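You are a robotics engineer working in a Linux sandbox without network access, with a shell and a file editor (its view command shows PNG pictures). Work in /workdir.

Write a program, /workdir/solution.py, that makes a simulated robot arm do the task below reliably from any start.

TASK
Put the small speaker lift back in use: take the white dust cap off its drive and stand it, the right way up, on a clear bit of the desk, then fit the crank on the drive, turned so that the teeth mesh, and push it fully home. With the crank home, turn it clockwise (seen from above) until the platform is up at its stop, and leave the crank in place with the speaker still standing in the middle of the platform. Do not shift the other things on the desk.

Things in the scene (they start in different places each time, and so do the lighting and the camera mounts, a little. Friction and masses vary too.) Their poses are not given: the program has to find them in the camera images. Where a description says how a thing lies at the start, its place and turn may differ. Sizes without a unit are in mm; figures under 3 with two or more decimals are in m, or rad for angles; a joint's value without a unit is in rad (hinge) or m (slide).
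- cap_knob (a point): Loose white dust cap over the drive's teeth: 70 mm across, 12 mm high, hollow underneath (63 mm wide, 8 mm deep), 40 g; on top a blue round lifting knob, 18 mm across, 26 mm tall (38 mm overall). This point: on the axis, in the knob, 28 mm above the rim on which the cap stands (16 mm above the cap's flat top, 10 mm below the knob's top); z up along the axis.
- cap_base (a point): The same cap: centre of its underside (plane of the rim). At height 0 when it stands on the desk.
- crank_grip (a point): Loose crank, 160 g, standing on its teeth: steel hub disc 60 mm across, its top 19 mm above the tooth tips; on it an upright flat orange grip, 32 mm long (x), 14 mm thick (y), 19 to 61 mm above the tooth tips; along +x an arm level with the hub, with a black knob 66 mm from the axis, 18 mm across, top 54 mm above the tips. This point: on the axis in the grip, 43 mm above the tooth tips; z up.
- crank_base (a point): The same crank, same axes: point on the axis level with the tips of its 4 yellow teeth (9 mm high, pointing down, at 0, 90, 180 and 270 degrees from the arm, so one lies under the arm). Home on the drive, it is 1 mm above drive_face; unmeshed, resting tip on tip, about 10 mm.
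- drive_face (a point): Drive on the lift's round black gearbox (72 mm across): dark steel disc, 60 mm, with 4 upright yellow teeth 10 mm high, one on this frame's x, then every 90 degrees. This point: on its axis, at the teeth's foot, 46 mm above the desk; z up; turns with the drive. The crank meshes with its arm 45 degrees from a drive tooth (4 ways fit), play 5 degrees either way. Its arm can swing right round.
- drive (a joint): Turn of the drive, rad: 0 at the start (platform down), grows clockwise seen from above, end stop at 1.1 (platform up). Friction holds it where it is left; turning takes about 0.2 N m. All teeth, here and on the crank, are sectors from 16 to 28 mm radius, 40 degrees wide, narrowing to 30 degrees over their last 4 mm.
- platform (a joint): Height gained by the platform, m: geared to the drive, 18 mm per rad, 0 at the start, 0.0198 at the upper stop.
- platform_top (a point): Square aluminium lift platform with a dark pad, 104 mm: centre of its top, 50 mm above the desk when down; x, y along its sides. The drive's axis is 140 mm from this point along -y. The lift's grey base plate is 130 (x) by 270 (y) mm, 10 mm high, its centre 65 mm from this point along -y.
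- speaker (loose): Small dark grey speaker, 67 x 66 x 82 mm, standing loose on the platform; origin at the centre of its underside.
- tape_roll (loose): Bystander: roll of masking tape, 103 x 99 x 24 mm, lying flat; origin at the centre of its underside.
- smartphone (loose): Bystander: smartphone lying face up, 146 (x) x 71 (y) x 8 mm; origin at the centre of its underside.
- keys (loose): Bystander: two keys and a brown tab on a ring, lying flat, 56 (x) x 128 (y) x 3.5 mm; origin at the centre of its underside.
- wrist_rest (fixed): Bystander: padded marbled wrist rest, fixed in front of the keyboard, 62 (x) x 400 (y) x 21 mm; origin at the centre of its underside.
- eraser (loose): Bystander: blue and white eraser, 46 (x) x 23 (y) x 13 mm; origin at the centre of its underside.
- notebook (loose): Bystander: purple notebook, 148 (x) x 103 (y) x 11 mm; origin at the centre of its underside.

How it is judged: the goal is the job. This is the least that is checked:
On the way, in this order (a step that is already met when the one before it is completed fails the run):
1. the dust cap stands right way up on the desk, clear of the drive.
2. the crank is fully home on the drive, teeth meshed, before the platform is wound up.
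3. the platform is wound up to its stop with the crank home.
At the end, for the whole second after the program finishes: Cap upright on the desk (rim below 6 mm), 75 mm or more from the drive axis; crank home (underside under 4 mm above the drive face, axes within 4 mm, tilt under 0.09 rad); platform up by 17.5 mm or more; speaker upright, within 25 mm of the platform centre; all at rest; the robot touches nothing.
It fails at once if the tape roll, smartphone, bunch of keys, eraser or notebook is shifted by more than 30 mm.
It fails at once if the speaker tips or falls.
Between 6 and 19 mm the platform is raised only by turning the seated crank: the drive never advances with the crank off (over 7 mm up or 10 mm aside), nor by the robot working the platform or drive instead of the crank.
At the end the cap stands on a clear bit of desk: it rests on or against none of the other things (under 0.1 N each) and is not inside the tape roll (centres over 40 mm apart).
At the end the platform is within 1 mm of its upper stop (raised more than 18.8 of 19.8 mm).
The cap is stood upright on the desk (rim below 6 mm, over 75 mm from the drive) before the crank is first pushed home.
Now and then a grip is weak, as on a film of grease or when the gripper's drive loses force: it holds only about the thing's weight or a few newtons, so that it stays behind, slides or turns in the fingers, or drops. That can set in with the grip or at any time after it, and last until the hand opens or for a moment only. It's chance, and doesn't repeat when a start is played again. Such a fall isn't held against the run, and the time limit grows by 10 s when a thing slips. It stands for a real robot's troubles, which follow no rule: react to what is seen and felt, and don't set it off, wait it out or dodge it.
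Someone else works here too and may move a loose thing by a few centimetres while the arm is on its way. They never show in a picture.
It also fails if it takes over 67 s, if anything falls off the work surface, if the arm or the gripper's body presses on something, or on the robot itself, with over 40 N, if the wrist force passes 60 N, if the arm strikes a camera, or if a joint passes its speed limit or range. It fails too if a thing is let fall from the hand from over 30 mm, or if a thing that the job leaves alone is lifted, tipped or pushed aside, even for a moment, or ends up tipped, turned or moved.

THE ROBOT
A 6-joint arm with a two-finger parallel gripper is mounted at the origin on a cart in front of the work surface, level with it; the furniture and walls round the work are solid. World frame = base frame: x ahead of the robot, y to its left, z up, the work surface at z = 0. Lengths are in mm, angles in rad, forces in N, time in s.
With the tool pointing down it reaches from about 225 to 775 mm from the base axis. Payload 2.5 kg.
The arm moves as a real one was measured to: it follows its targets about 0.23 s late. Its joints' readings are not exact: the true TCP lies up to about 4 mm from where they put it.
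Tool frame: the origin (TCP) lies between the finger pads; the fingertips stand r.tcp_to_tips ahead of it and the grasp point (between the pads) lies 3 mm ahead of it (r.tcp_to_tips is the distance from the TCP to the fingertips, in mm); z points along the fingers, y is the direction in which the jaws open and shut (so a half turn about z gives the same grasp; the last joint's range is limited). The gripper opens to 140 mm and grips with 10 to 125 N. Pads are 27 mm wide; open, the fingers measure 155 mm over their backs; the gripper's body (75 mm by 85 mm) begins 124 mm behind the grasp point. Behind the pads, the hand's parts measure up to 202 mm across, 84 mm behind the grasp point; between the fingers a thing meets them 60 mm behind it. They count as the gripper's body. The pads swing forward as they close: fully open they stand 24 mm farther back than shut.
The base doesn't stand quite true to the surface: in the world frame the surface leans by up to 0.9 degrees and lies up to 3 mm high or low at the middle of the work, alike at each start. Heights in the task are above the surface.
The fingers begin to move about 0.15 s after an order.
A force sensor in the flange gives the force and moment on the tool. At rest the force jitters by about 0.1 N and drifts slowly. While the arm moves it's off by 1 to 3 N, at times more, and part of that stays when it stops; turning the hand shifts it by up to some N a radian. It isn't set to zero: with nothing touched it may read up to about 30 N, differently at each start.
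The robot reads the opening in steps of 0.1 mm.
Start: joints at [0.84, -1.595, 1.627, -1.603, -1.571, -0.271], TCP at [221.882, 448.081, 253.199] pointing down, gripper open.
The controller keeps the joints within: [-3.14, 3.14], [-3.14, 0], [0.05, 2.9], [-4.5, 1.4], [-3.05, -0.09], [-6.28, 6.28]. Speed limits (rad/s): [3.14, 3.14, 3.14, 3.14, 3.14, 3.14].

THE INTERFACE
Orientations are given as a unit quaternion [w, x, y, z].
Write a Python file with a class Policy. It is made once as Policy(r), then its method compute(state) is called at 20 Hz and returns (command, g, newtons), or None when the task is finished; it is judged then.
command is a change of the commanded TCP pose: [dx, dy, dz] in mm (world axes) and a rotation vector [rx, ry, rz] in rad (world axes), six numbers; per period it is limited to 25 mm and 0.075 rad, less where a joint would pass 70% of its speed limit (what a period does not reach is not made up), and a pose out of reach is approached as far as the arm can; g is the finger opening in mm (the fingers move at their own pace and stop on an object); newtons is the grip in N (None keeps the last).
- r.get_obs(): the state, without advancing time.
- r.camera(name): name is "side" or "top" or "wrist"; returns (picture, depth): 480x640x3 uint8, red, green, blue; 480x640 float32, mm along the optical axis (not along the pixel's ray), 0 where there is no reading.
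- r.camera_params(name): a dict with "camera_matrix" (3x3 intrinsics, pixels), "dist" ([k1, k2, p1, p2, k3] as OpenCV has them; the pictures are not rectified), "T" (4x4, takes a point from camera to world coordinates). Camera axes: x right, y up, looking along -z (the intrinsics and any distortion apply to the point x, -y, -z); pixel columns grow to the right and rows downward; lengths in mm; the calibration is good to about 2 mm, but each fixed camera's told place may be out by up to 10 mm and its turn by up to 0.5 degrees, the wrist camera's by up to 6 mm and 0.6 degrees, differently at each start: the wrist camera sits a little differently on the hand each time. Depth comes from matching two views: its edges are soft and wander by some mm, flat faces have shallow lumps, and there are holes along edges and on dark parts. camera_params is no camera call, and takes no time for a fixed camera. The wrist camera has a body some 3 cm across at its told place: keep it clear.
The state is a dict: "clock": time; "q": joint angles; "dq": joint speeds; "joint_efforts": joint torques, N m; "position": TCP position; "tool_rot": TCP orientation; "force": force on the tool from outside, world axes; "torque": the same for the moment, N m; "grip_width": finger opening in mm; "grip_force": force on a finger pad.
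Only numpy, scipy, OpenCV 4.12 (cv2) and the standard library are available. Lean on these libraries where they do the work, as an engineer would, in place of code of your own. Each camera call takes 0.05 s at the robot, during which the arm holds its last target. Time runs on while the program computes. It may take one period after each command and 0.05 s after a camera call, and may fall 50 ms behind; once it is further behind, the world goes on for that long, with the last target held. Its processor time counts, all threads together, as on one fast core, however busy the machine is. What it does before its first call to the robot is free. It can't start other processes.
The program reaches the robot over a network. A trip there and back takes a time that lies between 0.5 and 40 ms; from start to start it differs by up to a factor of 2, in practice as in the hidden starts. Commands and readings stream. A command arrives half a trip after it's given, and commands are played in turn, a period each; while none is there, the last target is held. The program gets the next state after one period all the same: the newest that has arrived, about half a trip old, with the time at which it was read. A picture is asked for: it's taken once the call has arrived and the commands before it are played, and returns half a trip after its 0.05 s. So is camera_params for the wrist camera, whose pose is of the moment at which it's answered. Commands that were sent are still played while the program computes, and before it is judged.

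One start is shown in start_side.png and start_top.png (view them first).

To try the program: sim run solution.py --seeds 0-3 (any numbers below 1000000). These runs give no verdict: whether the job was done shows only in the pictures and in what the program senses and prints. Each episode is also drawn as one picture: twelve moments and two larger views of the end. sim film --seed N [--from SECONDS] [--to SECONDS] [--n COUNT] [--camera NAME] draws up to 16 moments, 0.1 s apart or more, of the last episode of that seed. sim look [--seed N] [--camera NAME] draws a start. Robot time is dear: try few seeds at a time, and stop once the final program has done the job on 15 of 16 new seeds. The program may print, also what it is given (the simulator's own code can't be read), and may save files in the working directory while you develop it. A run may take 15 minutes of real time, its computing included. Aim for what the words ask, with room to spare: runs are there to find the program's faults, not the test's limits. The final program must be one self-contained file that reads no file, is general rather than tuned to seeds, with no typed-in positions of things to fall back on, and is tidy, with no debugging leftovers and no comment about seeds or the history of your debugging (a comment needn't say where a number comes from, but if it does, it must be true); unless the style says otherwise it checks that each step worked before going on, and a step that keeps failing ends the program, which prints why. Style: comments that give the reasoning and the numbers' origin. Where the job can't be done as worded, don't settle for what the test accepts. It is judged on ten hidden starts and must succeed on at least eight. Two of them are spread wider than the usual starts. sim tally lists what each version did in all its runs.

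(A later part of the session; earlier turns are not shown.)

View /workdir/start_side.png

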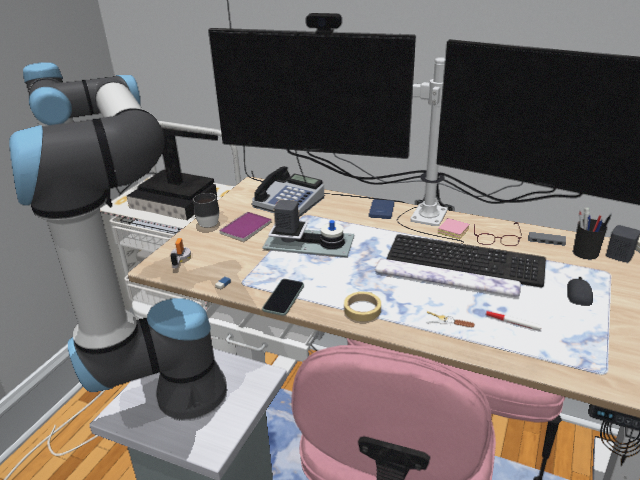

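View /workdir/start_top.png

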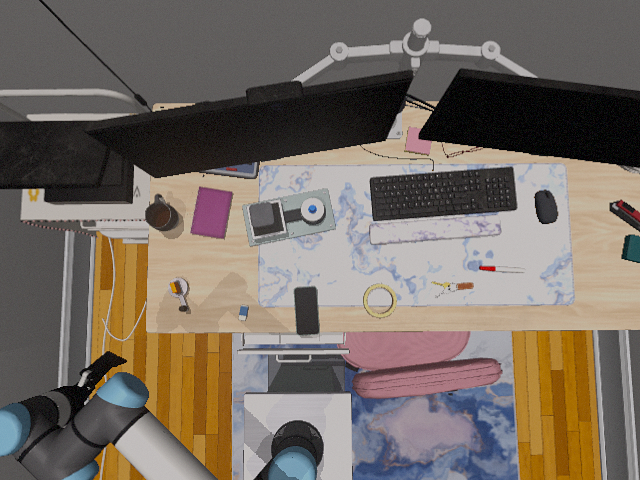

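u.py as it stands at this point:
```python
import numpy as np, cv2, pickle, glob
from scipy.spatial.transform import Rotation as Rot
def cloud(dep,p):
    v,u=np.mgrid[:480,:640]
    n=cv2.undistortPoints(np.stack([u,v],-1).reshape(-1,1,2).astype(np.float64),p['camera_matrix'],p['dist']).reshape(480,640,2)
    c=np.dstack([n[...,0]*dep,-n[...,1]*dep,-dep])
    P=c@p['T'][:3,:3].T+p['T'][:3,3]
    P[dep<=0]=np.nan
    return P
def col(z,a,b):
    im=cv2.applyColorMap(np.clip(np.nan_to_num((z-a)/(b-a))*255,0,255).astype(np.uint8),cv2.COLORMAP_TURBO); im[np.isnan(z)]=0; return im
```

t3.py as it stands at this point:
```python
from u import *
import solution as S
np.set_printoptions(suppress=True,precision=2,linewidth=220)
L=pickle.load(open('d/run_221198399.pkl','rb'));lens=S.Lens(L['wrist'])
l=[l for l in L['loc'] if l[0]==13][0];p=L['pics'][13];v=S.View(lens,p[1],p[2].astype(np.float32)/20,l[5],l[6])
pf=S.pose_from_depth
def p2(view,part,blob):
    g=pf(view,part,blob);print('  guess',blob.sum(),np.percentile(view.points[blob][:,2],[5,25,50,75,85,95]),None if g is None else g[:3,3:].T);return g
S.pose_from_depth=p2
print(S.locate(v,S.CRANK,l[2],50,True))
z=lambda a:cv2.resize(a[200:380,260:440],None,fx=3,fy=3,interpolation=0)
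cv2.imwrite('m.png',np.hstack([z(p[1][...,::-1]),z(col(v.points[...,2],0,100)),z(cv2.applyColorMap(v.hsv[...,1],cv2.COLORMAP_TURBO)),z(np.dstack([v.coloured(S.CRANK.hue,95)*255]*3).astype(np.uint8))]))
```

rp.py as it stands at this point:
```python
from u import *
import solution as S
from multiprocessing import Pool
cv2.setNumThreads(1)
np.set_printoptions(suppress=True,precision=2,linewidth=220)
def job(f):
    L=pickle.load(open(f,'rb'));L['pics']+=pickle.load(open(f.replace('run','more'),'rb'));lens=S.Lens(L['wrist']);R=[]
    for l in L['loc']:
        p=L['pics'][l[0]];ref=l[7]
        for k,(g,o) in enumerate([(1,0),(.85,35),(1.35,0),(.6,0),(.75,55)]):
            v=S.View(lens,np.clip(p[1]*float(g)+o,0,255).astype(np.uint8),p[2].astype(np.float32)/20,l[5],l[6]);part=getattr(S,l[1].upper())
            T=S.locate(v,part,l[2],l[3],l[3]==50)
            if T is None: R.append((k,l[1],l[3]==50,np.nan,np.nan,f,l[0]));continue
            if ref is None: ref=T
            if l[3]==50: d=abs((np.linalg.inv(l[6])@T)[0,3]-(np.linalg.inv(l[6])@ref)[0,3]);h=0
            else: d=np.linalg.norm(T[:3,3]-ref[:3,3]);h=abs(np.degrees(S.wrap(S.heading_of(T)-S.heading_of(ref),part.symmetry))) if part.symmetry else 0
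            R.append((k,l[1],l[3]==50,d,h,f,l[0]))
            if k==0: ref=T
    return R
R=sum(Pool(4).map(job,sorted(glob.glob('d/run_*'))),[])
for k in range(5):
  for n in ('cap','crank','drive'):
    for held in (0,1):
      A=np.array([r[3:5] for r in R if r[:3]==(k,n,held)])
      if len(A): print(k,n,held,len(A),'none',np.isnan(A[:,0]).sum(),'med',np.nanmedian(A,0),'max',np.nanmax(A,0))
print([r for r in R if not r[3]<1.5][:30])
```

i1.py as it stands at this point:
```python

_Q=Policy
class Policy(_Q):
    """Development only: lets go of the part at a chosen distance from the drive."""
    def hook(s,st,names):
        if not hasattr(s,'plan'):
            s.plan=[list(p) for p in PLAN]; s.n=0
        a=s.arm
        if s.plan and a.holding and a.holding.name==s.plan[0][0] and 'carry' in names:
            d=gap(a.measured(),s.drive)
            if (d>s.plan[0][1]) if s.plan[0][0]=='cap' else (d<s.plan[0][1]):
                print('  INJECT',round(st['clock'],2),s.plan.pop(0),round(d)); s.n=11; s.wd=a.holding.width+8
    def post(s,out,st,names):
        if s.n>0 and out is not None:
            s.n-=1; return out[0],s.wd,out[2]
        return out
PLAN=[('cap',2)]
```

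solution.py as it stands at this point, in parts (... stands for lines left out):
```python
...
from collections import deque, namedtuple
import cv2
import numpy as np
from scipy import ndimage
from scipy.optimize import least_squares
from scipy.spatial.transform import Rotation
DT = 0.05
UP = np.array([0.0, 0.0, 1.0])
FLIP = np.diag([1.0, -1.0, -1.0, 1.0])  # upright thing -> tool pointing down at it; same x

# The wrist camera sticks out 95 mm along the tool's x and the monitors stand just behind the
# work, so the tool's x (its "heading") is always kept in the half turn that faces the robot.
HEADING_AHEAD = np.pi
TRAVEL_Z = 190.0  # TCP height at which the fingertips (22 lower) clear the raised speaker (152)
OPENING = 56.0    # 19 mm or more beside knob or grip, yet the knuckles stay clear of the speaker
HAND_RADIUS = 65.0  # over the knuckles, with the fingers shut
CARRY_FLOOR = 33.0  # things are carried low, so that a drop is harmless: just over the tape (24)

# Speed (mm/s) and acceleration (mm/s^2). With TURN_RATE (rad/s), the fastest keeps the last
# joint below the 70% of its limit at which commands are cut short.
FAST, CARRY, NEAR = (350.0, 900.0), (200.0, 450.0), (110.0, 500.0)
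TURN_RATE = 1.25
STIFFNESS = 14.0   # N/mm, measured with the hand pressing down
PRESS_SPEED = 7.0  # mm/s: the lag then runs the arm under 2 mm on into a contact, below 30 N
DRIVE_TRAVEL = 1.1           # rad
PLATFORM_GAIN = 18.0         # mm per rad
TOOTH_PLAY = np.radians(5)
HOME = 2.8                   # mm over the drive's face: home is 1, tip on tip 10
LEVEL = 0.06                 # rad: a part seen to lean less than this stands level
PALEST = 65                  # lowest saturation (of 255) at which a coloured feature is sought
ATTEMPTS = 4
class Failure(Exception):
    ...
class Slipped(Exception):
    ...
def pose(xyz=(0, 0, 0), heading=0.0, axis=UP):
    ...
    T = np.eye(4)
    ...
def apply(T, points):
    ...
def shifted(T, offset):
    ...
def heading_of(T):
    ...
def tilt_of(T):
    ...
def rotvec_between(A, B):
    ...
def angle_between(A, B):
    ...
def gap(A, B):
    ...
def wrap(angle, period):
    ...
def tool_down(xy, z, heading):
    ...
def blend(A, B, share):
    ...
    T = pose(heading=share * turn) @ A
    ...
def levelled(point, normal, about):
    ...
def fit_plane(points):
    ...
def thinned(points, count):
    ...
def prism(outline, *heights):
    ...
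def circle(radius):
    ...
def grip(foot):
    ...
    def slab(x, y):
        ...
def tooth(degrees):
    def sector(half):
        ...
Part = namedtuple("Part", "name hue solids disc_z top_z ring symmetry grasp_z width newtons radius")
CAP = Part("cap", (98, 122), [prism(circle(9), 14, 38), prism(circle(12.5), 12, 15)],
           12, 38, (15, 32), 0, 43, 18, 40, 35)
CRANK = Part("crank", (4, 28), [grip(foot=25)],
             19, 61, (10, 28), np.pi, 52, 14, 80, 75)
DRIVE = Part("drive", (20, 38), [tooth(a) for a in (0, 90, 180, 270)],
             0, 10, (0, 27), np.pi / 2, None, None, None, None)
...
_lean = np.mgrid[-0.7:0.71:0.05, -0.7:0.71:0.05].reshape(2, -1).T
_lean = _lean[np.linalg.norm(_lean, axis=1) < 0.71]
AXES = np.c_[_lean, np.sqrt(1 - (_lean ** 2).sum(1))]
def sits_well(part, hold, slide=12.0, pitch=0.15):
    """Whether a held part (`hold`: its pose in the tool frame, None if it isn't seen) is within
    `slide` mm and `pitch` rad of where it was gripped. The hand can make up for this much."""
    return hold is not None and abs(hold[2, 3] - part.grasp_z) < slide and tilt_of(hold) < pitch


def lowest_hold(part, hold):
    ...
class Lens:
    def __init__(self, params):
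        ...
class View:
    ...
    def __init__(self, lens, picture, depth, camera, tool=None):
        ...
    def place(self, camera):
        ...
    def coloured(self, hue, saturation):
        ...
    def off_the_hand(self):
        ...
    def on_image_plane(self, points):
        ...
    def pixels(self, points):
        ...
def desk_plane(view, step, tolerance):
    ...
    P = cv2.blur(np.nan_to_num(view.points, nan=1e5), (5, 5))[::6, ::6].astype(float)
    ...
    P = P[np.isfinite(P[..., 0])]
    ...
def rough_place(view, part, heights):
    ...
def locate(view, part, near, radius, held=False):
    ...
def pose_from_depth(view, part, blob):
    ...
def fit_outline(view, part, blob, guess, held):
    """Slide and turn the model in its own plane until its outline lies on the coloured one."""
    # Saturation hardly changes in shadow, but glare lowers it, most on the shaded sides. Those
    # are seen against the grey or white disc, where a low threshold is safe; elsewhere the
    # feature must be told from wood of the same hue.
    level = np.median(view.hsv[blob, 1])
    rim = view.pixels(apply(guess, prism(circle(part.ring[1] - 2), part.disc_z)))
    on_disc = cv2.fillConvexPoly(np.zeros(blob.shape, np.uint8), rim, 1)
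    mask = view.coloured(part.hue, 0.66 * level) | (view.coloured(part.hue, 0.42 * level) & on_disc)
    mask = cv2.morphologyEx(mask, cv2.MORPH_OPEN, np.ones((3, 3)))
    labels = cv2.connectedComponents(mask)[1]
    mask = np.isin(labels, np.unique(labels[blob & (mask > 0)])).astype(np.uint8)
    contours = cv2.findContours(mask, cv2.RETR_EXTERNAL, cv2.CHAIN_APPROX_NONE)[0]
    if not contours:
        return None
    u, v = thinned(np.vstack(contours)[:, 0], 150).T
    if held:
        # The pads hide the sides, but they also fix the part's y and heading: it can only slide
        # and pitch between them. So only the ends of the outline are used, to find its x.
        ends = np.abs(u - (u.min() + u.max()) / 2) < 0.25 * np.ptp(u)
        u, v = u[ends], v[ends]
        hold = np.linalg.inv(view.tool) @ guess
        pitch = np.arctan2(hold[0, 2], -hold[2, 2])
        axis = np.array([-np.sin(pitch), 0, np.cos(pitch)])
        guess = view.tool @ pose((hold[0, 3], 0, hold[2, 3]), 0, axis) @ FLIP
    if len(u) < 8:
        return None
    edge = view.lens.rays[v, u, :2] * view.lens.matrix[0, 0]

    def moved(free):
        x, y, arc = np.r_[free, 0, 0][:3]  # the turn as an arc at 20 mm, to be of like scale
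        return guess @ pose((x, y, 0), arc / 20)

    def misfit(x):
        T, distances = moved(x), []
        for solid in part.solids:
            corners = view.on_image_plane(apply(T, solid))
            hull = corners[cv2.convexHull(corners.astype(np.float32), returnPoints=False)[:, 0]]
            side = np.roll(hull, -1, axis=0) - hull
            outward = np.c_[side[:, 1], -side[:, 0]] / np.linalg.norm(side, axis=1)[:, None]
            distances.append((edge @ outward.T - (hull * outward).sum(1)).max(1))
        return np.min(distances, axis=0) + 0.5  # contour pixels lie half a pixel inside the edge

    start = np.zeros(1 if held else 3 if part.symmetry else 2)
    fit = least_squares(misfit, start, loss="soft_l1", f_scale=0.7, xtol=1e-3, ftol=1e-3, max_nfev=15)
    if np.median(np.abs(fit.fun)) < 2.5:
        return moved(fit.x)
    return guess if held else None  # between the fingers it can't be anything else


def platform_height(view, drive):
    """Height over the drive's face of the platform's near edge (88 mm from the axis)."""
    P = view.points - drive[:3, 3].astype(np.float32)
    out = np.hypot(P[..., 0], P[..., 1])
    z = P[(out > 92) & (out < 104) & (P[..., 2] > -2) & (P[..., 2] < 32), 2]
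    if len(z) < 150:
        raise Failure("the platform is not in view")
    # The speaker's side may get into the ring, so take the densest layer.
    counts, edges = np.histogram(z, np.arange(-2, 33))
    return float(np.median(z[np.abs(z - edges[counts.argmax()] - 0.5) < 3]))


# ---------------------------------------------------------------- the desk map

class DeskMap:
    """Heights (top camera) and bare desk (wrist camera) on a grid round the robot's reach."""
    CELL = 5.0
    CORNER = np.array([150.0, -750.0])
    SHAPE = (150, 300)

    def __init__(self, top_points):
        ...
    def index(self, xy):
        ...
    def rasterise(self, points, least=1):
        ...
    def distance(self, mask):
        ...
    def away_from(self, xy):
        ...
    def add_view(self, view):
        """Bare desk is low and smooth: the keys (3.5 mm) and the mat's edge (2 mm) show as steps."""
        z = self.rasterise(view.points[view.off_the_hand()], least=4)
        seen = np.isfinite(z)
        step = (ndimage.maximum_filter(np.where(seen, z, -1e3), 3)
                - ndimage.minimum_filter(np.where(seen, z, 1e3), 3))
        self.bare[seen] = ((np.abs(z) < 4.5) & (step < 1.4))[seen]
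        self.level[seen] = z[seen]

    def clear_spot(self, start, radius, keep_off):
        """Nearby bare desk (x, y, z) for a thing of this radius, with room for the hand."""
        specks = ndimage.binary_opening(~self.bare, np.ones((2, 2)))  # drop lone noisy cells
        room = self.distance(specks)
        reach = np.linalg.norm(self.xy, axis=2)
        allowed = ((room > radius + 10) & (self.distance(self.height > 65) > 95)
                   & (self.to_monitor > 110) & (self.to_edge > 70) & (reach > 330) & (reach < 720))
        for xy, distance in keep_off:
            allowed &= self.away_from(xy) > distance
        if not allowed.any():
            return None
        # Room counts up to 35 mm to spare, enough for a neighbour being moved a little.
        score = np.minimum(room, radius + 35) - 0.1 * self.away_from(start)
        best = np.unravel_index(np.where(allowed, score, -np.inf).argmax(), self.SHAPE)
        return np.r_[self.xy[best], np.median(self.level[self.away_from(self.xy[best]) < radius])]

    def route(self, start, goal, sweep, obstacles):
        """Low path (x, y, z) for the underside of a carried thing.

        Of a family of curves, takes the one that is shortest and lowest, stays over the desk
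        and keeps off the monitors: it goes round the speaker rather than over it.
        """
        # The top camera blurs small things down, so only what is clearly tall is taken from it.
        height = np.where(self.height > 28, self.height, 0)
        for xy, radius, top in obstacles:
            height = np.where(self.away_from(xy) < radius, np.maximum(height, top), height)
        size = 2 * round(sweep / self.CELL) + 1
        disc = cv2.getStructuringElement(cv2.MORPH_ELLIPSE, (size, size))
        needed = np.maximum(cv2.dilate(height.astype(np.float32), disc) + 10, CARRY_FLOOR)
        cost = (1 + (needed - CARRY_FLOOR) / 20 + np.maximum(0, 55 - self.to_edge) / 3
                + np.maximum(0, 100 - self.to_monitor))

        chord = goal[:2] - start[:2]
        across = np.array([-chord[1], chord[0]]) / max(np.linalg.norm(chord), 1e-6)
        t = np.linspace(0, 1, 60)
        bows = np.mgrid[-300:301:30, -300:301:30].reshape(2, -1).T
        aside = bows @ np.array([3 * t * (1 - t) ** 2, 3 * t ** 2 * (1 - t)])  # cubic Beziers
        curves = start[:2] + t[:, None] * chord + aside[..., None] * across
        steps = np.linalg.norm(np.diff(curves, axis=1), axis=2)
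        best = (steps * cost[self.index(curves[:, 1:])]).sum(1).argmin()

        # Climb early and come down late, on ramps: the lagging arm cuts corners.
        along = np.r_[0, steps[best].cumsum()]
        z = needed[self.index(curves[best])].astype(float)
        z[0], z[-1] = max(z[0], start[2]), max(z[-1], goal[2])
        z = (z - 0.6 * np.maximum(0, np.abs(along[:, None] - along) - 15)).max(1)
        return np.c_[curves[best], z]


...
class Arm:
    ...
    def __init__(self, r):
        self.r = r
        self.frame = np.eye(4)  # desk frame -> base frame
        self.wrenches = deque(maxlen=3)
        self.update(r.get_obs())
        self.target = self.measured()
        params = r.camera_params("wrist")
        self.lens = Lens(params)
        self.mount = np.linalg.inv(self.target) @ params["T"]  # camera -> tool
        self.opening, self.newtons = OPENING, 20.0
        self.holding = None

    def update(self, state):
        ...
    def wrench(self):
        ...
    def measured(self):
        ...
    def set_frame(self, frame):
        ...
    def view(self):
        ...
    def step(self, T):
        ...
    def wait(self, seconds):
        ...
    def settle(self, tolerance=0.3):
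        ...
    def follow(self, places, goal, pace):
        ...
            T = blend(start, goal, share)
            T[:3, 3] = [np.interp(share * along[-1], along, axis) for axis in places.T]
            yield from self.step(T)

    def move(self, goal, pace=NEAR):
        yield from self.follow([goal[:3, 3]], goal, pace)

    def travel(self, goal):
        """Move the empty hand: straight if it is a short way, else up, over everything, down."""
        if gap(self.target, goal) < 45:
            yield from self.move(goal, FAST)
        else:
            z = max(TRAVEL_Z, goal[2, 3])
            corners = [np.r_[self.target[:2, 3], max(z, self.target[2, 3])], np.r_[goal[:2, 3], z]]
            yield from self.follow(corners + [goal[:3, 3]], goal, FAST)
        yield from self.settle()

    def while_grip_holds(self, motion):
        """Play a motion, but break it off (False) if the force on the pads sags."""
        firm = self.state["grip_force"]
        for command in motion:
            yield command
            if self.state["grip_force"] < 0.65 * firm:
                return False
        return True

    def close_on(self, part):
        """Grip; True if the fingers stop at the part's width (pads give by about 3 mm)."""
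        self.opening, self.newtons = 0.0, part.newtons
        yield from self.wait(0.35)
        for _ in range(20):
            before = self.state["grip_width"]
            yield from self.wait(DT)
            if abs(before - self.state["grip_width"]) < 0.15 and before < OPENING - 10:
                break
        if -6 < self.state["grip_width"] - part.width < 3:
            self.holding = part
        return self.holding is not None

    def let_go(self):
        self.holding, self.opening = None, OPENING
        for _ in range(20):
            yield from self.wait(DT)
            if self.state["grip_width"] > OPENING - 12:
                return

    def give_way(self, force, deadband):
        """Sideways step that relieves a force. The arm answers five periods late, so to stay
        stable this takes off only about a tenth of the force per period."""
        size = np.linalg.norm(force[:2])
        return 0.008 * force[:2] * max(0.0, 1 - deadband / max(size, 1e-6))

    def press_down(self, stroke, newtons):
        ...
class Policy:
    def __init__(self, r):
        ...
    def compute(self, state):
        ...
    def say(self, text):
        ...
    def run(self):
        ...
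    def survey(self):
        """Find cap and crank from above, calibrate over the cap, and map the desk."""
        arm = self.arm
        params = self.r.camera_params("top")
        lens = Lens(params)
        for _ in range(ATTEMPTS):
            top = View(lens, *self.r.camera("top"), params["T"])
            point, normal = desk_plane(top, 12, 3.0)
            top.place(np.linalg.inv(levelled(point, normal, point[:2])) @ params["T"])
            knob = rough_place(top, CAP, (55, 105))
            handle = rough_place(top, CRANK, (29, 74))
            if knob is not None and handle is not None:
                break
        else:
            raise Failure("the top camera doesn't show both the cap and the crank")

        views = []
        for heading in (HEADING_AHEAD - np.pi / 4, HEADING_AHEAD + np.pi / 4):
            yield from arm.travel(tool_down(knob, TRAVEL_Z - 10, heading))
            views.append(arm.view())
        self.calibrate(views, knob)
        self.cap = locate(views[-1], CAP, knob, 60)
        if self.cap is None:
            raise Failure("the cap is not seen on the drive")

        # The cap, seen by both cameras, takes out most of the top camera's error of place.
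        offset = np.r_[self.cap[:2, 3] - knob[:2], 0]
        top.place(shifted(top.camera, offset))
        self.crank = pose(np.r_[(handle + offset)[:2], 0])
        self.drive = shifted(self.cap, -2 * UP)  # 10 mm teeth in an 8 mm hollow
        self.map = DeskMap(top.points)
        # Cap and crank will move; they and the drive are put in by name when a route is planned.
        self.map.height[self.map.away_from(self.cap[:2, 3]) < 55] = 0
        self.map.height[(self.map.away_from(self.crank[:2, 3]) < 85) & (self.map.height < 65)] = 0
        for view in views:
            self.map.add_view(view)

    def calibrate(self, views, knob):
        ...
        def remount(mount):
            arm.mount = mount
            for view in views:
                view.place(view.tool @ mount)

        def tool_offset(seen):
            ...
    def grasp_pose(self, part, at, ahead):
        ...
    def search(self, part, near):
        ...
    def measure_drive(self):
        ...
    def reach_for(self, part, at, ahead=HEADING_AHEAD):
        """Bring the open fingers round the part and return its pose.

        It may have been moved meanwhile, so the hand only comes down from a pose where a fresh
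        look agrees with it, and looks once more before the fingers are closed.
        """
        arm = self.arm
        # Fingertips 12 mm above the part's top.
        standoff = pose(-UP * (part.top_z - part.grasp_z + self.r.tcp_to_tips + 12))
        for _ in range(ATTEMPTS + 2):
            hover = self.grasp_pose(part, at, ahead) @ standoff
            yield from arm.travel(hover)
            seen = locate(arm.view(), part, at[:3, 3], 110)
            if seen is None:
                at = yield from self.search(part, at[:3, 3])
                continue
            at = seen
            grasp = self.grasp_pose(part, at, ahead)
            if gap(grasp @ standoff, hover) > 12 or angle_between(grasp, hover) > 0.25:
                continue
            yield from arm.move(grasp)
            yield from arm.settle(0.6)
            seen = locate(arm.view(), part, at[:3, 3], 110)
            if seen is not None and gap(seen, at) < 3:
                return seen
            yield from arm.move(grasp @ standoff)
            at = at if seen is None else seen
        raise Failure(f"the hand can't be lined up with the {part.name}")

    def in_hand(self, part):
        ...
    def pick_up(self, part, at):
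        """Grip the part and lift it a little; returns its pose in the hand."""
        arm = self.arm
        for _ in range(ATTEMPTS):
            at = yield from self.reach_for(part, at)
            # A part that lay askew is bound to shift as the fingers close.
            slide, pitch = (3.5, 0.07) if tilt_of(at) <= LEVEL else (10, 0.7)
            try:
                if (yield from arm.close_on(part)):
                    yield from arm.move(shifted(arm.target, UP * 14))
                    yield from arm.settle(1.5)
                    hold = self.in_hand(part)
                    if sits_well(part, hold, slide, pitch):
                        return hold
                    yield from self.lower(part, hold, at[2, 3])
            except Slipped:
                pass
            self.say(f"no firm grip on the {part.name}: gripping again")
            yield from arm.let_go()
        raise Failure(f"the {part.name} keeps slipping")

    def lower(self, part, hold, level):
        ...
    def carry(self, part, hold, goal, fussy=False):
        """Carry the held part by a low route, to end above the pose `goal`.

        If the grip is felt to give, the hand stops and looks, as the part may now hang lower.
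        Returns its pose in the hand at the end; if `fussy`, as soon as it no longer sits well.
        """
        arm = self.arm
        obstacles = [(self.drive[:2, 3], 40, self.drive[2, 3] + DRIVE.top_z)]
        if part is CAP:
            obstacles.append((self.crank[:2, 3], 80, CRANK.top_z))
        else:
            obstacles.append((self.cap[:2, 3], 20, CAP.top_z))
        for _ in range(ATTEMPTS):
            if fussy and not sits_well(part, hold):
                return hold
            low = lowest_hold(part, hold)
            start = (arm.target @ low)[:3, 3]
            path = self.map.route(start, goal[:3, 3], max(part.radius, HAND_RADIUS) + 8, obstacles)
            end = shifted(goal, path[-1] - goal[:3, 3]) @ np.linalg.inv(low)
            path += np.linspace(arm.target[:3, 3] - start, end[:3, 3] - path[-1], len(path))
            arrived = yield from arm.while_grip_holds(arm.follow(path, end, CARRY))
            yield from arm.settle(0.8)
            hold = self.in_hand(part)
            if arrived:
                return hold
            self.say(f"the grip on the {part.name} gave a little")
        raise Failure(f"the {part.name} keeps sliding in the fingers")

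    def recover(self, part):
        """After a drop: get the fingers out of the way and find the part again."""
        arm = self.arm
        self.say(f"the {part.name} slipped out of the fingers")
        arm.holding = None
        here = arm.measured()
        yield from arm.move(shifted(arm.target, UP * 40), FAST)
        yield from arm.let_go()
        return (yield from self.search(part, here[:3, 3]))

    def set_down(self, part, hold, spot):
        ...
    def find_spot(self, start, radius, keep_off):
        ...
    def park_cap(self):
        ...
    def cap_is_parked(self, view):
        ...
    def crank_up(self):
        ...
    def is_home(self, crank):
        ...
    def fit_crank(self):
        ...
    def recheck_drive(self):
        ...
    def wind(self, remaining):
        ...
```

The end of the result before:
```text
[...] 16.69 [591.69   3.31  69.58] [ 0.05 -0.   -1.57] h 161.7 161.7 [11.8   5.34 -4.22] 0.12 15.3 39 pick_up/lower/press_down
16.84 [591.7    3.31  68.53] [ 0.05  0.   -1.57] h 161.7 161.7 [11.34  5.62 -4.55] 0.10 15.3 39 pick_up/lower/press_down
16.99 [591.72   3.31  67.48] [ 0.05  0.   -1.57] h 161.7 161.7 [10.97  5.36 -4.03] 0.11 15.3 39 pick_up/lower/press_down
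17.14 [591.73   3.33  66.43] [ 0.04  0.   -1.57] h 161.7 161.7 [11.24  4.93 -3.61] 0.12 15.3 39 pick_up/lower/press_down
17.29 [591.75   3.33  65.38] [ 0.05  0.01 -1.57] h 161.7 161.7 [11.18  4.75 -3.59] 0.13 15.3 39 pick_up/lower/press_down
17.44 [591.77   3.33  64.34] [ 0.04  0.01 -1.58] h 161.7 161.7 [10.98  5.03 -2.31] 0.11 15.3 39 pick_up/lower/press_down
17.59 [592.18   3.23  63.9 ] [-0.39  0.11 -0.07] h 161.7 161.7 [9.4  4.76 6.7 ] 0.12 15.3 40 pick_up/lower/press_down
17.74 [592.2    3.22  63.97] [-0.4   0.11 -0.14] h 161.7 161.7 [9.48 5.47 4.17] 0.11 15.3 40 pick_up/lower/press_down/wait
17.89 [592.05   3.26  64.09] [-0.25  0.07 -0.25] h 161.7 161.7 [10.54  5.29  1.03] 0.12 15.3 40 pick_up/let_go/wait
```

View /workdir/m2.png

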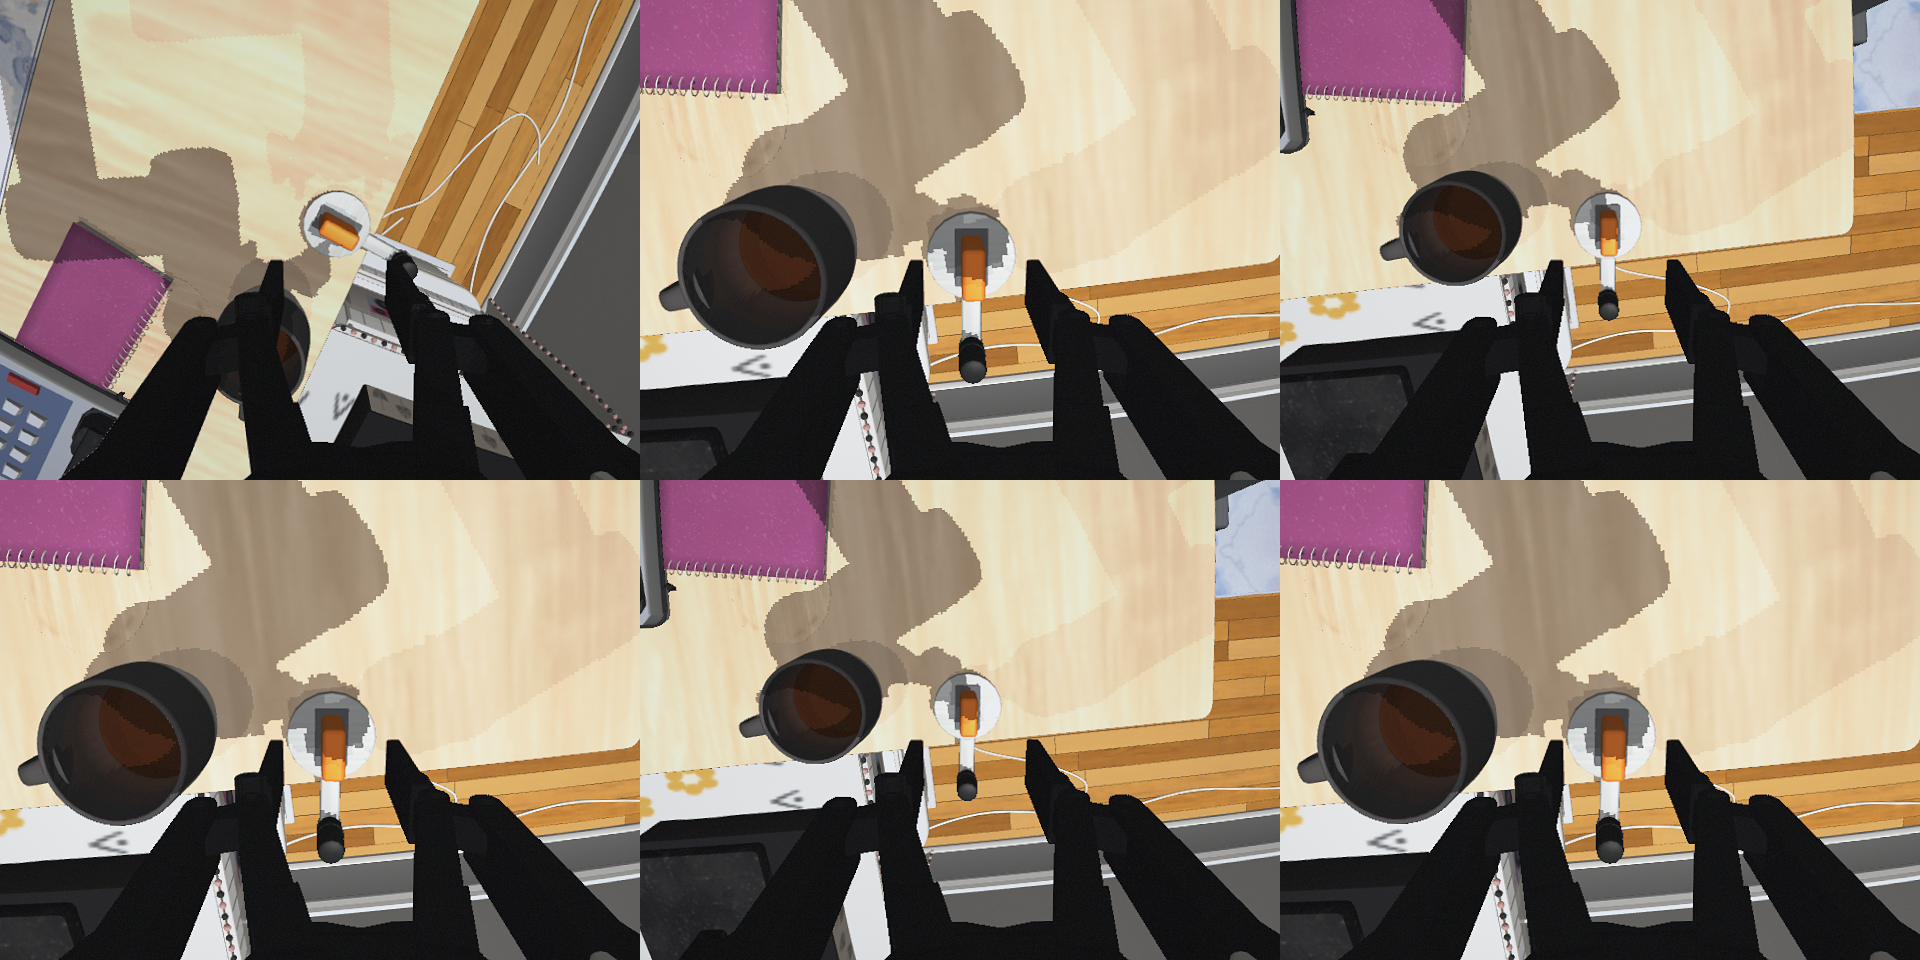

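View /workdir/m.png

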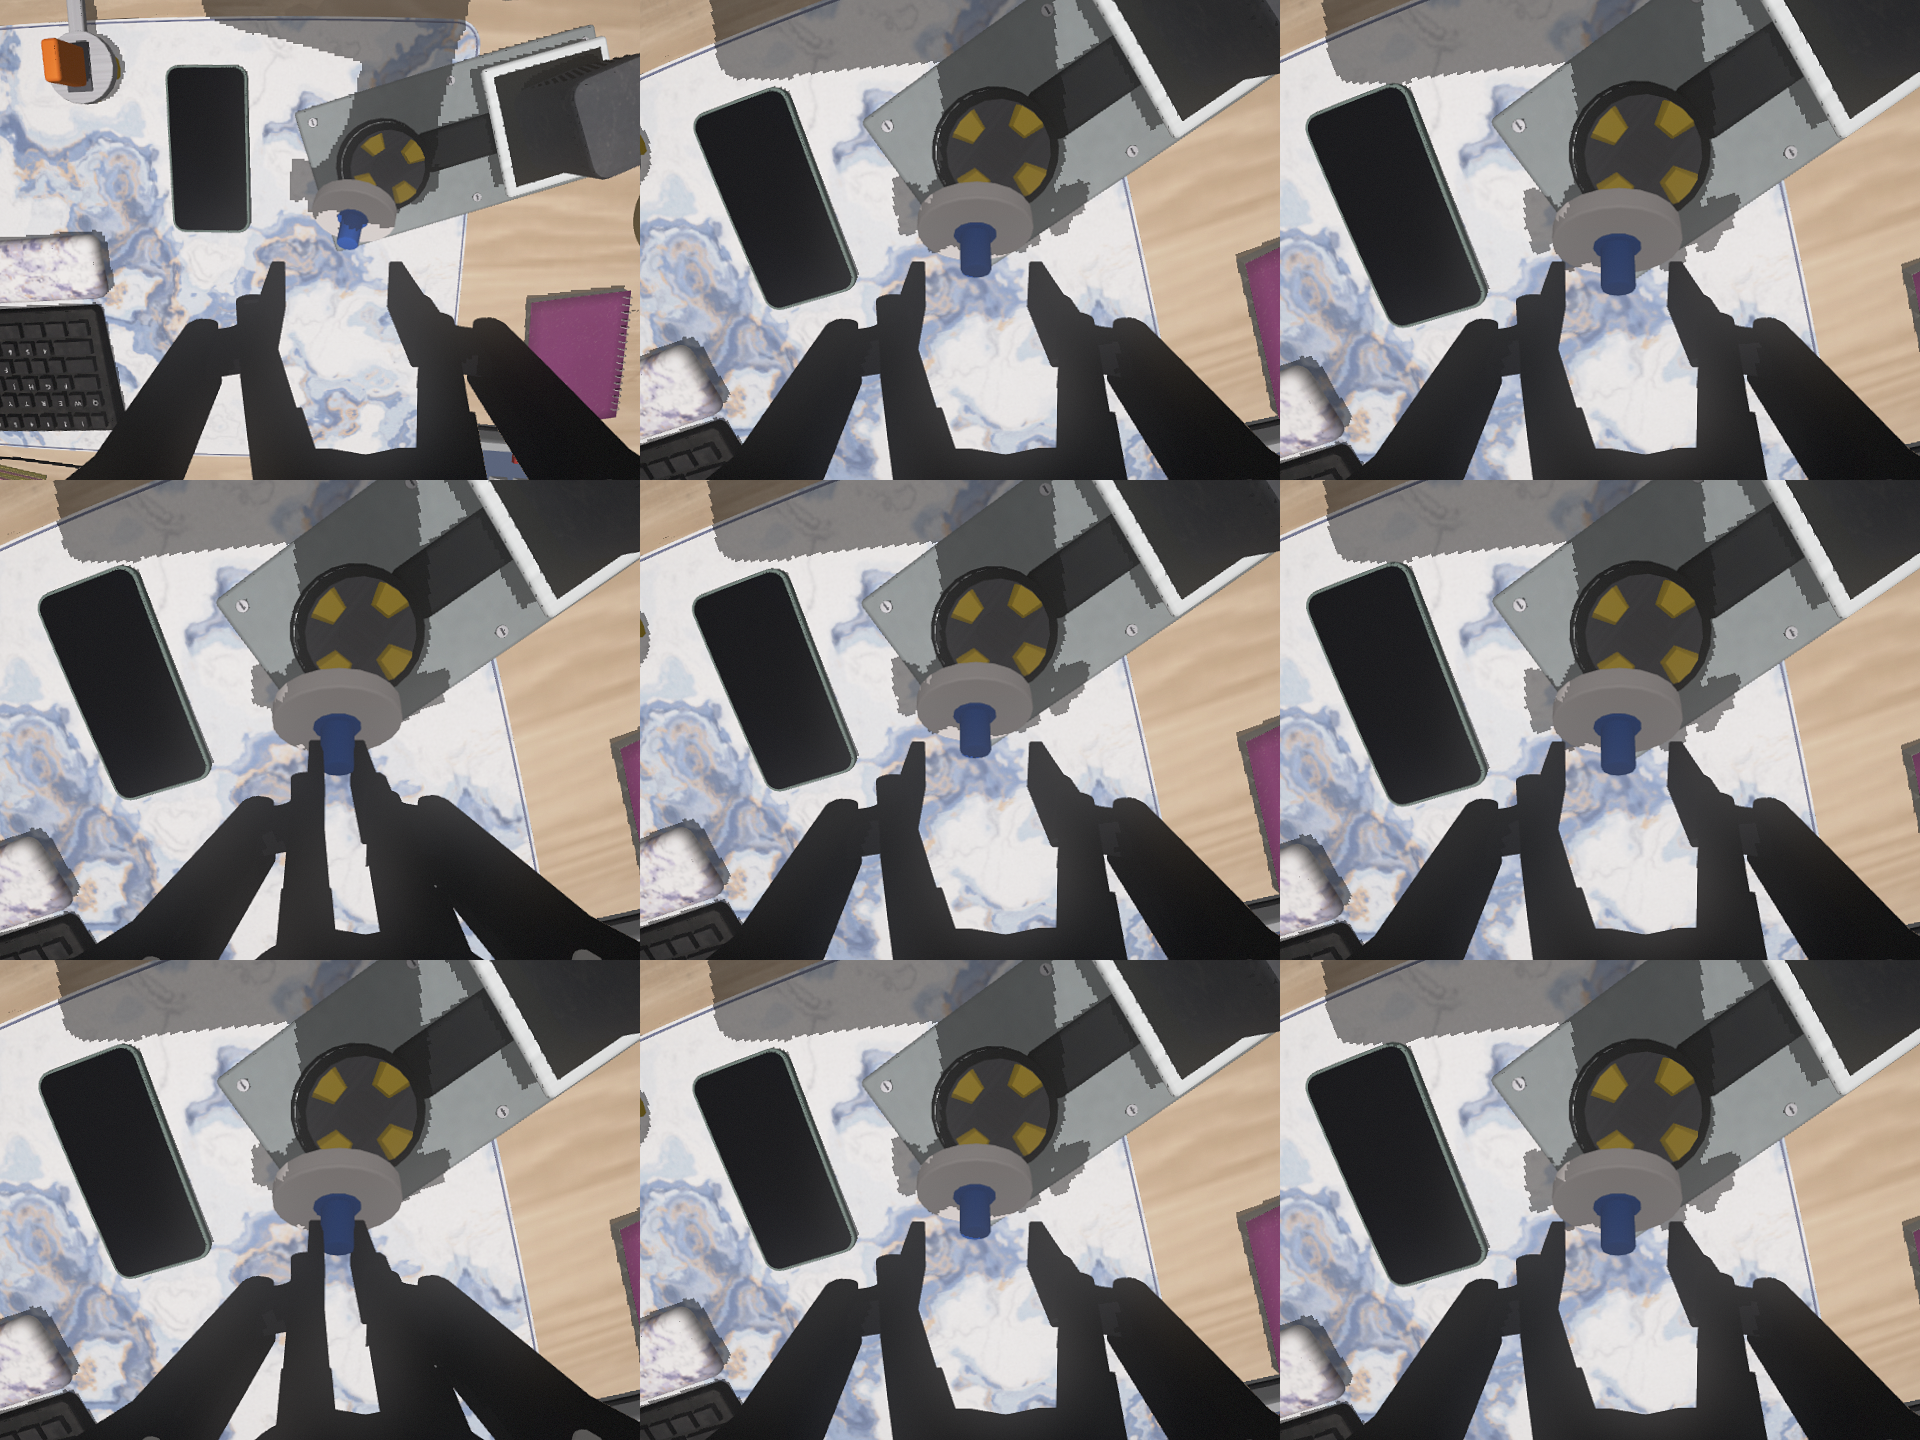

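```bash
cd /workdir; cat > t3.py <<'E'
from u import *
import solution as S
np.set_printoptions(suppress=True,precision=1,linewidth=220)
L=pickle.load(open('d/run_221567540.pkl','rb'));lens=S.Lens(L['wrist'])
def V(L,i):
    l=[l for l in L['loc'] if l[0]==i][0];p=L['pics'][i];return S.View(lens,p[1],p[2].astype(np.float32)/20,l[5],l[6])
for i in (12,5):
    v=V(L,i);P=S.apply(np.linalg.inv(v.tool),v.points.reshape(-1,3));P=P[(abs(P[:,0])<45)&(P[:,2]<24)&(v.hsv[...,2].ravel()<60)]
    print([(z,int(np.percentile(abs(P[abs(P[:,2]-z)<4,1]),99)),int(np.percentile(P[abs(P[:,2]-z)<4,0],99))) for z in range(16,-110,-10)])
v=V(L,12);P=v.points.reshape(-1,3);c=np.array([564.4,422.5]);d=np.linalg.norm(P[:,:2]-c,axis=1);m=(P[:,2]>65)&(P[:,2]<130)&(d<170)&v.off_the_hand().ravel()
print(np.percentile(P[m,2],[50,99]),np.percentile(d[m],[.5,5]),P[m].min(0),P[m].max(0))
E
python3 t3.py
```

```text
[(16, 95, 13), (6, 50, 13), (-4, 70, 13), (-14, 82, 13), (-24, 65, 13), (-34, 78, 16), (-44, 69, 18), (-54, 64, 13), (-64, 69, 12), (-74, 65, 12), (-84, 64, 12), (-94, 62, 12), (-104, 63, 13)]
[(16, 163, 13), (6, 159, 13), (-4, 154, 13), (-14, 146, 13), (-24, 138, 14), (-34, 68, 17), (-44, 59, 19), (-54, 47, 12), (-64, 50, 12), (-74, 50, 12), (-84, 49, 12), (-94, 54, 12), (-104, 55, 13)]
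[86.1 95.9] [72.7 74.8] [633.9 358.2  65. ] [733.6 444.   96.6]
```

```bash
cd /workdir; python3 - <<'E'
s=open('solution.py').read()
def rep(a,b,n=1):
    global s
    assert s.count(a)==n,(a,s.count(a))
    s=s.replace(a,b)
def between(a,b,new):
    global s
    i=s.index(a);j=s.index(b,i);s=s[:i]+new+s[j:]
rep("OPENING = 56.0    # 19 mm or more beside knob or grip, yet the knuckles stay clear of the speaker\nHAND_RADIUS = 65.0  # over the knuckles, with the fingers shut\n",
"""LOOK_OPENING = 58.0  # wide enough for the camera to see the whole drive between the fingers
# Near a part the fingers open only 8 mm to either side: the knuckles then reach about 57 mm from
# the axis (read off depth pictures), and the mug or the speaker may stand not much farther off.
GRIP_CLEARANCE = 16.0
HAND_RADIUS = 60.0
""")
rep("self.opening, self.newtons = OPENING, 20.0","self.opening, self.newtons = LOOK_OPENING, 20.0")
between("    def travel(self","    def while_grip_holds",'''    def travel(self, goal, opening=LOOK_OPENING):
        """Move the empty hand: straight if it is a short way, else up, over everything, down."""
        self.opening = min(self.opening, opening)  # open wider only once it is there
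        if gap(self.target, goal) < 45:
            yield from self.move(goal, FAST)
        else:
            z = max(TRAVEL_Z, goal[2, 3])
            corners = [np.r_[self.target[:2, 3], max(z, self.target[2, 3])], np.r_[goal[:2, 3], z]]
            yield from self.follow(corners + [goal[:3, 3]], goal, FAST)
        self.opening = opening
        yield from self.settle()

''')
rep("< 0.15 and before < OPENING - 10:","< 0.15:")
between("    def let_go(self","    def give_way",'''    def let_go(self, part):
        self.holding, self.opening = None, part.width + GRIP_CLEARANCE
        for _ in range(20):
            yield from self.wait(DT)
            if self.state["grip_width"] > self.opening - 4:
                return

''')
rep("yield from arm.travel(hover)","yield from arm.travel(hover, part.width + GRIP_CLEARANCE)")
rep("hover) > 12 or angle_between(grasp, hover) > 0.25","hover) > 6 or angle_between(grasp, hover) > 0.17")
rep("""                yield from arm.let_go()
                where""","""                yield from arm.let_go(CRANK)
                where""")
s=s.replace("arm.let_go()","arm.let_go(part)")
# slide measured at the grasp point
rep("    return hold is not None and abs(hold[2, 3] - part.grasp_z) < slide and tilt_of(hold) < pitch",
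"    return (hold is not None and abs(apply(hold, UP * part.grasp_z)[2]) < slide\n            and tilt_of(hold) < pitch)")
rep("else (10, 0.7)","else (10, 1.0)")
rep('''                    if sits_well(part, hold, slide, pitch):
''','''                    if sits_well(part, hold, slide, pitch):
                        self.map.forget(part, at)
''')
# map
rep('''        z = self.rasterise(view.points[view.off_the_hand()], least=4)
''','''        points = view.points[view.off_the_hand()]
        np.maximum.at(self.height, self.index(points[::3, :2]), points[::3, 2])
        z = self.rasterise(points, least=4)
''')
rep('''    def clear_spot(''','''    def forget(self, part, at):
        """Take a part that has been picked up off the heights."""
        near = self.away_from(at[:2, 3]) < 45
        if part is CRANK:  # its knob, at one end or the other
            for end in (-66, 66):
                near |= self.away_from(apply(at, np.array([end, 0, 40]))[:2]) < 22
        self.height[near & (self.height < at[2, 3] + part.top_z + 15)] = 0

    def clear_spot(''')
between("        # Cap and crank will move;","        for view in views:\n            self.map.add_view",'''        # The top camera can't tell the crank's heading, and it may yet be moved: it is taken off
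        # the heights whole, and put in by name when a route is planned.
        self.map.height[(self.map.away_from(self.crank[:2, 3]) < 85) & (self.map.height < 65)] = 0
''')
rep('''"""Heights (top camera) and bare desk (wrist camera) on a grid round the robot's reach."""''','''"""Heights (both cameras) and bare desk (wrist camera) on a grid round the robot's reach."""''')
rep("        # The top camera blurs small things down, so only what is clearly tall is taken from it.\n        height = np.where(self.height > 28, self.height, 0)","        height = np.where(self.height > 28, self.height, 0)  # CARRY_FLOOR sees to the rest")
rep('''            arrived = yield from arm.while_grip_holds(arm.follow(path, end, CARRY))
''','''            arrived = yield from arm.while_grip_holds(arm.lift_and_follow(path, end, CARRY))
''')
rep('''    def travel(self''','''    def lift_and_follow(self, places, goal, pace):
        """As follow, but if the way starts well above, don't turn before getting up there."""
        if places[0, 2] - self.target[2, 3] > 30:
            yield from self.move(shifted(self.target, UP * (places[0, 2] - self.target[2, 3])))
        yield from self.follow(places, goal, pace)

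    def travel(self''')
# outline: keep near the model
between("    mask = cv2.morphologyEx","    if held:\n        # The pads",'''    # Where something of the same colour lies behind (the floor, beyond the desk's edge), the
    # outline is lost: the mask is cut off a little outside the guess, and the cuts are left out.
    near = np.zeros(blob.shape, np.uint8)
    for solid in part.solids:
        cv2.fillConvexPoly(near, cv2.convexHull(view.pixels(apply(guess, solid))), 1)
    near = cv2.dilate(near, np.ones((15, 15)))
    mask = cv2.morphologyEx(mask & near, cv2.MORPH_OPEN, np.ones((3, 3)))
    outline = (mask > cv2.erode(mask, cv2.getStructuringElement(cv2.MORPH_CROSS, (3, 3))))
    outline &= cv2.erode(near, np.ones((5, 5))) > 0
    v, u = thinned(np.argwhere(outline), 150).T
    if len(u) < 30:
        return None
''')
rep("    if len(u) < 8:\n        return None\n","        if len(u) < 4:\n            return guess\n")
open('solution.py','w').write(s)
E
OMP_NUM_THREADS=1 python3 rp.py | cut -c1-1500
```

```text
0 cap 0 41 none 0 med [0.03 0.  ] max [21.2  0. ]
0 cap 1 16 none 0 med [0.01 0.  ] max [0.03 0.  ]
0 crank 0 28 none 0 med [0.03 0.  ] max [0.05 0.06]
0 crank 1 14 none 0 med [0.01 0.  ] max [0.02 0.  ]
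0 drive 0 5 none 0 med [0.03 0.01] max [0.12 0.21]
1 cap 0 41 none 0 med [0.02 0.  ] max [0.15 0.  ]
1 cap 1 16 none 0 med [0.02 0.  ] max [0.45 0.  ]
1 crank 0 28 none 0 med [0.07 0.13] max [0.48 0.55]
1 crank 1 14 none 0 med [0.04 0.  ] max [1.63 0.  ]
1 drive 0 5 none 0 med [0.03 0.12] max [0.23 0.26]
2 cap 0 41 none 0 med [0. 0.] max [0.07 0.  ]
2 cap 1 16 none 0 med [0. 0.] max [0.05 0.  ]
2 crank 0 28 none 0 med [0.05 0.07] max [0.52 0.51]
2 crank 1 14 none 0 med [0.01 0.  ] max [1.37 0.  ]
2 drive 0 5 none 0 med [0.02 0.03] max [0.08 0.29]
3 cap 0 41 none 0 med [0.01 0.  ] max [0.29 0.  ]
3 cap 1 16 none 0 med [0.03 0.  ] max [0.23 0.  ]
3 crank 0 28 none 0 med [0.01 0.02] max [0.12 0.29]
3 crank 1 14 none 0 med [0.09 0.  ] max [1.86 0.  ]
3 drive 0 5 none 0 med [0.02 0.06] max [0.05 0.08]
4 cap 0 41 none 1 med [0.08 0.  ] max [3.77 0.  ]
4 cap 1 16 none 0 med [0.02 0.  ] max [0.29 0.  ]
4 crank 0 28 none 0 med [0.1  0.14] max [0.51 1.22]
4 crank 1 14 none 0 med [0.11 0.  ] max [1.46 0.  ]
4 drive 0 5 none 0 med [0.13 0.15] max [0.25 0.29]
[(4, 'cap', False, nan, nan, 'd/run_221461712.pkl', 7), (1, 'crank', True, np.float64(1.6265856065772368), 0, 'd/run_221461712.pkl', 15), (3, 'crank', True, np.float64(1.864540328795556), 0, 'd/run_221461712.pkl', 17), (0, 'cap', False, np.float64(21.200896849537266), 0, 'd/run_221567306.pkl', 2), (3, 'crank', True, np.float64(1.6659819870771742), 0, 'd/run_221567306.pkl', 19), (3, 'crank', True, np.float64(1.5854164627641012), 0, 'd/run_221567306.pkl', 20), (0, 'cap', False, np.float64(13.360194805141619), 0, 'd/run_221567540.pkl', 2), (0, 'cap', False, np.float64(15.753768580316454), 0, 'd/run_221691173.pkl', 2), (0, 'cap', False, np.float64(13.233019398979035), 0, 'd/run_221691459.pkl', 2), (4, 'cap', False, np.float64(3.7666556839495673), 0, 'd/run_221691459.pkl', 18)]
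```

```bash
cd /workdir; python3 - <<'E'
s=open('solution.py').read()
i=s.index("    outline = (mask > cv2.erode");j=s.index("    if len(u) < 30:")
s=s[:i]+'''    contours = cv2.findContours(mask, cv2.RETR_EXTERNAL, cv2.CHAIN_APPROX_NONE)[0]
    outline = cv2.drawContours(np.zeros_like(mask), contours, -1, 1)
    v, u = thinned(np.argwhere(outline & cv2.erode(near, np.ones((5, 5)))), 150).T
'''+s[j:]
open('solution.py','w').write(s)
E
OMP_NUM_THREADS=1 python3 rp.py | grep "crank"| cut -c1-900; rm d/run* d/more*
python3 mkdev.py False; (cat inj.py; echo "PLAN=[('cap',2)]") > i1.py; cp dev.py dev0.py; python3 mkdev.py False i1.py; cp dev.py devA.py; sim run dev0.py --seeds 51;  sim run devA.py --seeds 53
```

```text
0 crank 0 28 none 0 med [0.03 0.  ] max [0.05 0.06]
0 crank 1 14 none 0 med [0.01 0.  ] max [0.02 0.  ]
1 crank 0 28 none 0 med [0.07 0.13] max [0.48 0.55]
1 crank 1 14 none 0 med [0.04 0.  ] max [1.63 0.  ]
2 crank 0 28 none 0 med [0.05 0.04] max [0.52 0.51]
2 crank 1 14 none 0 med [0.01 0.  ] max [1.37 0.  ]
3 crank 0 28 none 0 med [0.01 0.02] max [0.12 0.29]
3 crank 1 14 none 0 med [0.09 0.  ] max [1.86 0.  ]
4 crank 0 28 none 0 med [0.1  0.14] max [0.51 1.22]
4 crank 1 14 none 0 med [0.11 0.  ] max [1.46 0.  ]
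[(4, 'cap', False, nan, nan, 'd/run_221461712.pkl', 7), (1, 'crank', True, np.float64(1.6265856065772368), 0, 'd/run_221461712.pkl', 15), (3, 'crank', True, np.float64(1.864540328795556), 0, 'd/run_221461712.pkl', 17), (0, 'cap', False, np.float64(21.200896849537266), 0, 'd/run_221567306.pkl', 2), (3, 'crank', True, np.float64(1.6659819870771742), 0, 'd/run_221567306.pkl', 19), (3, 'crank', True, np.float64(1.5854164627641012), 0, 'd/run_221567306.pkl', 20), (0, 'cap', False, np.float64(13.360194805141619), 0, 'd/run_221567540.pkl', 2), (0, 'cap', False, np.float64(15.753768580316454), 0, 'd/run_221691173.pkl', 2), (0, 'cap', False, np.float64(13.233019398979035), 0, 'd/run_221691459.pkl', 2), (4, 'cap', False, np.float64(3.7666556839495673), 0, 'd/run_221691459.pkl', 18)]
seed 51: ran (37.81 s, 0.23 s of it while the program computed)
  peaks (forces smoothed over 0.04 s; joint_speed as a share of its limit): {'wrist_N': 15.31, 'joint_speed': 0.44}
  printed:
    log 221930243
      WEAK 8.85 cap 13 pick_up/settle/step
     14.4 s  the cap stands on the desk
     31.5 s  the crank is pushed home, 0.6 mm over the drive's face
     36.4 s  the crank is home, the platform up by 20.2 mm
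     36.4 s  done
    mount [-0.42  0.26  0.  ] [-0.31 -0.28  0.  ] desk [-0.82 -0.31]
seed 51 drawn, picture: /workdir/pics/film_38_51.png
1 run
seed 53: ran (39.83 s, 0.42 s of it while the program computed)
  peaks (forces smoothed over 0.04 s; joint_speed as a share of its limit): {'wrist_N': 18.47, 'joint_speed': 0.5}
  printed:
    log 222037026
      INJECT 8.93 ['cap', 2] 3
      WEAK 9.13 cap 0 set_down/carry/while_grip_holds
      9.8 s  the grip on the cap gave a little
      9.8 s  the cap slipped out of the fingers
     11.6 s  the cap is not standing clear: moving it again
     20.7 s  the cap stands on the desk
     33.6 s  the crank is pushed home, 0.7 mm over the drive's face
     38.5 s  the crank is home, the platform up by 19.9 mm
     38.5 s  done
    mount [-0.61 -0.26  0.  ] [-0.19 -0.21  0.  ] desk [-0.83 -0.33]
seed 53 drawn, picture: /workdir/pics/film_39_53.png
1 run
```

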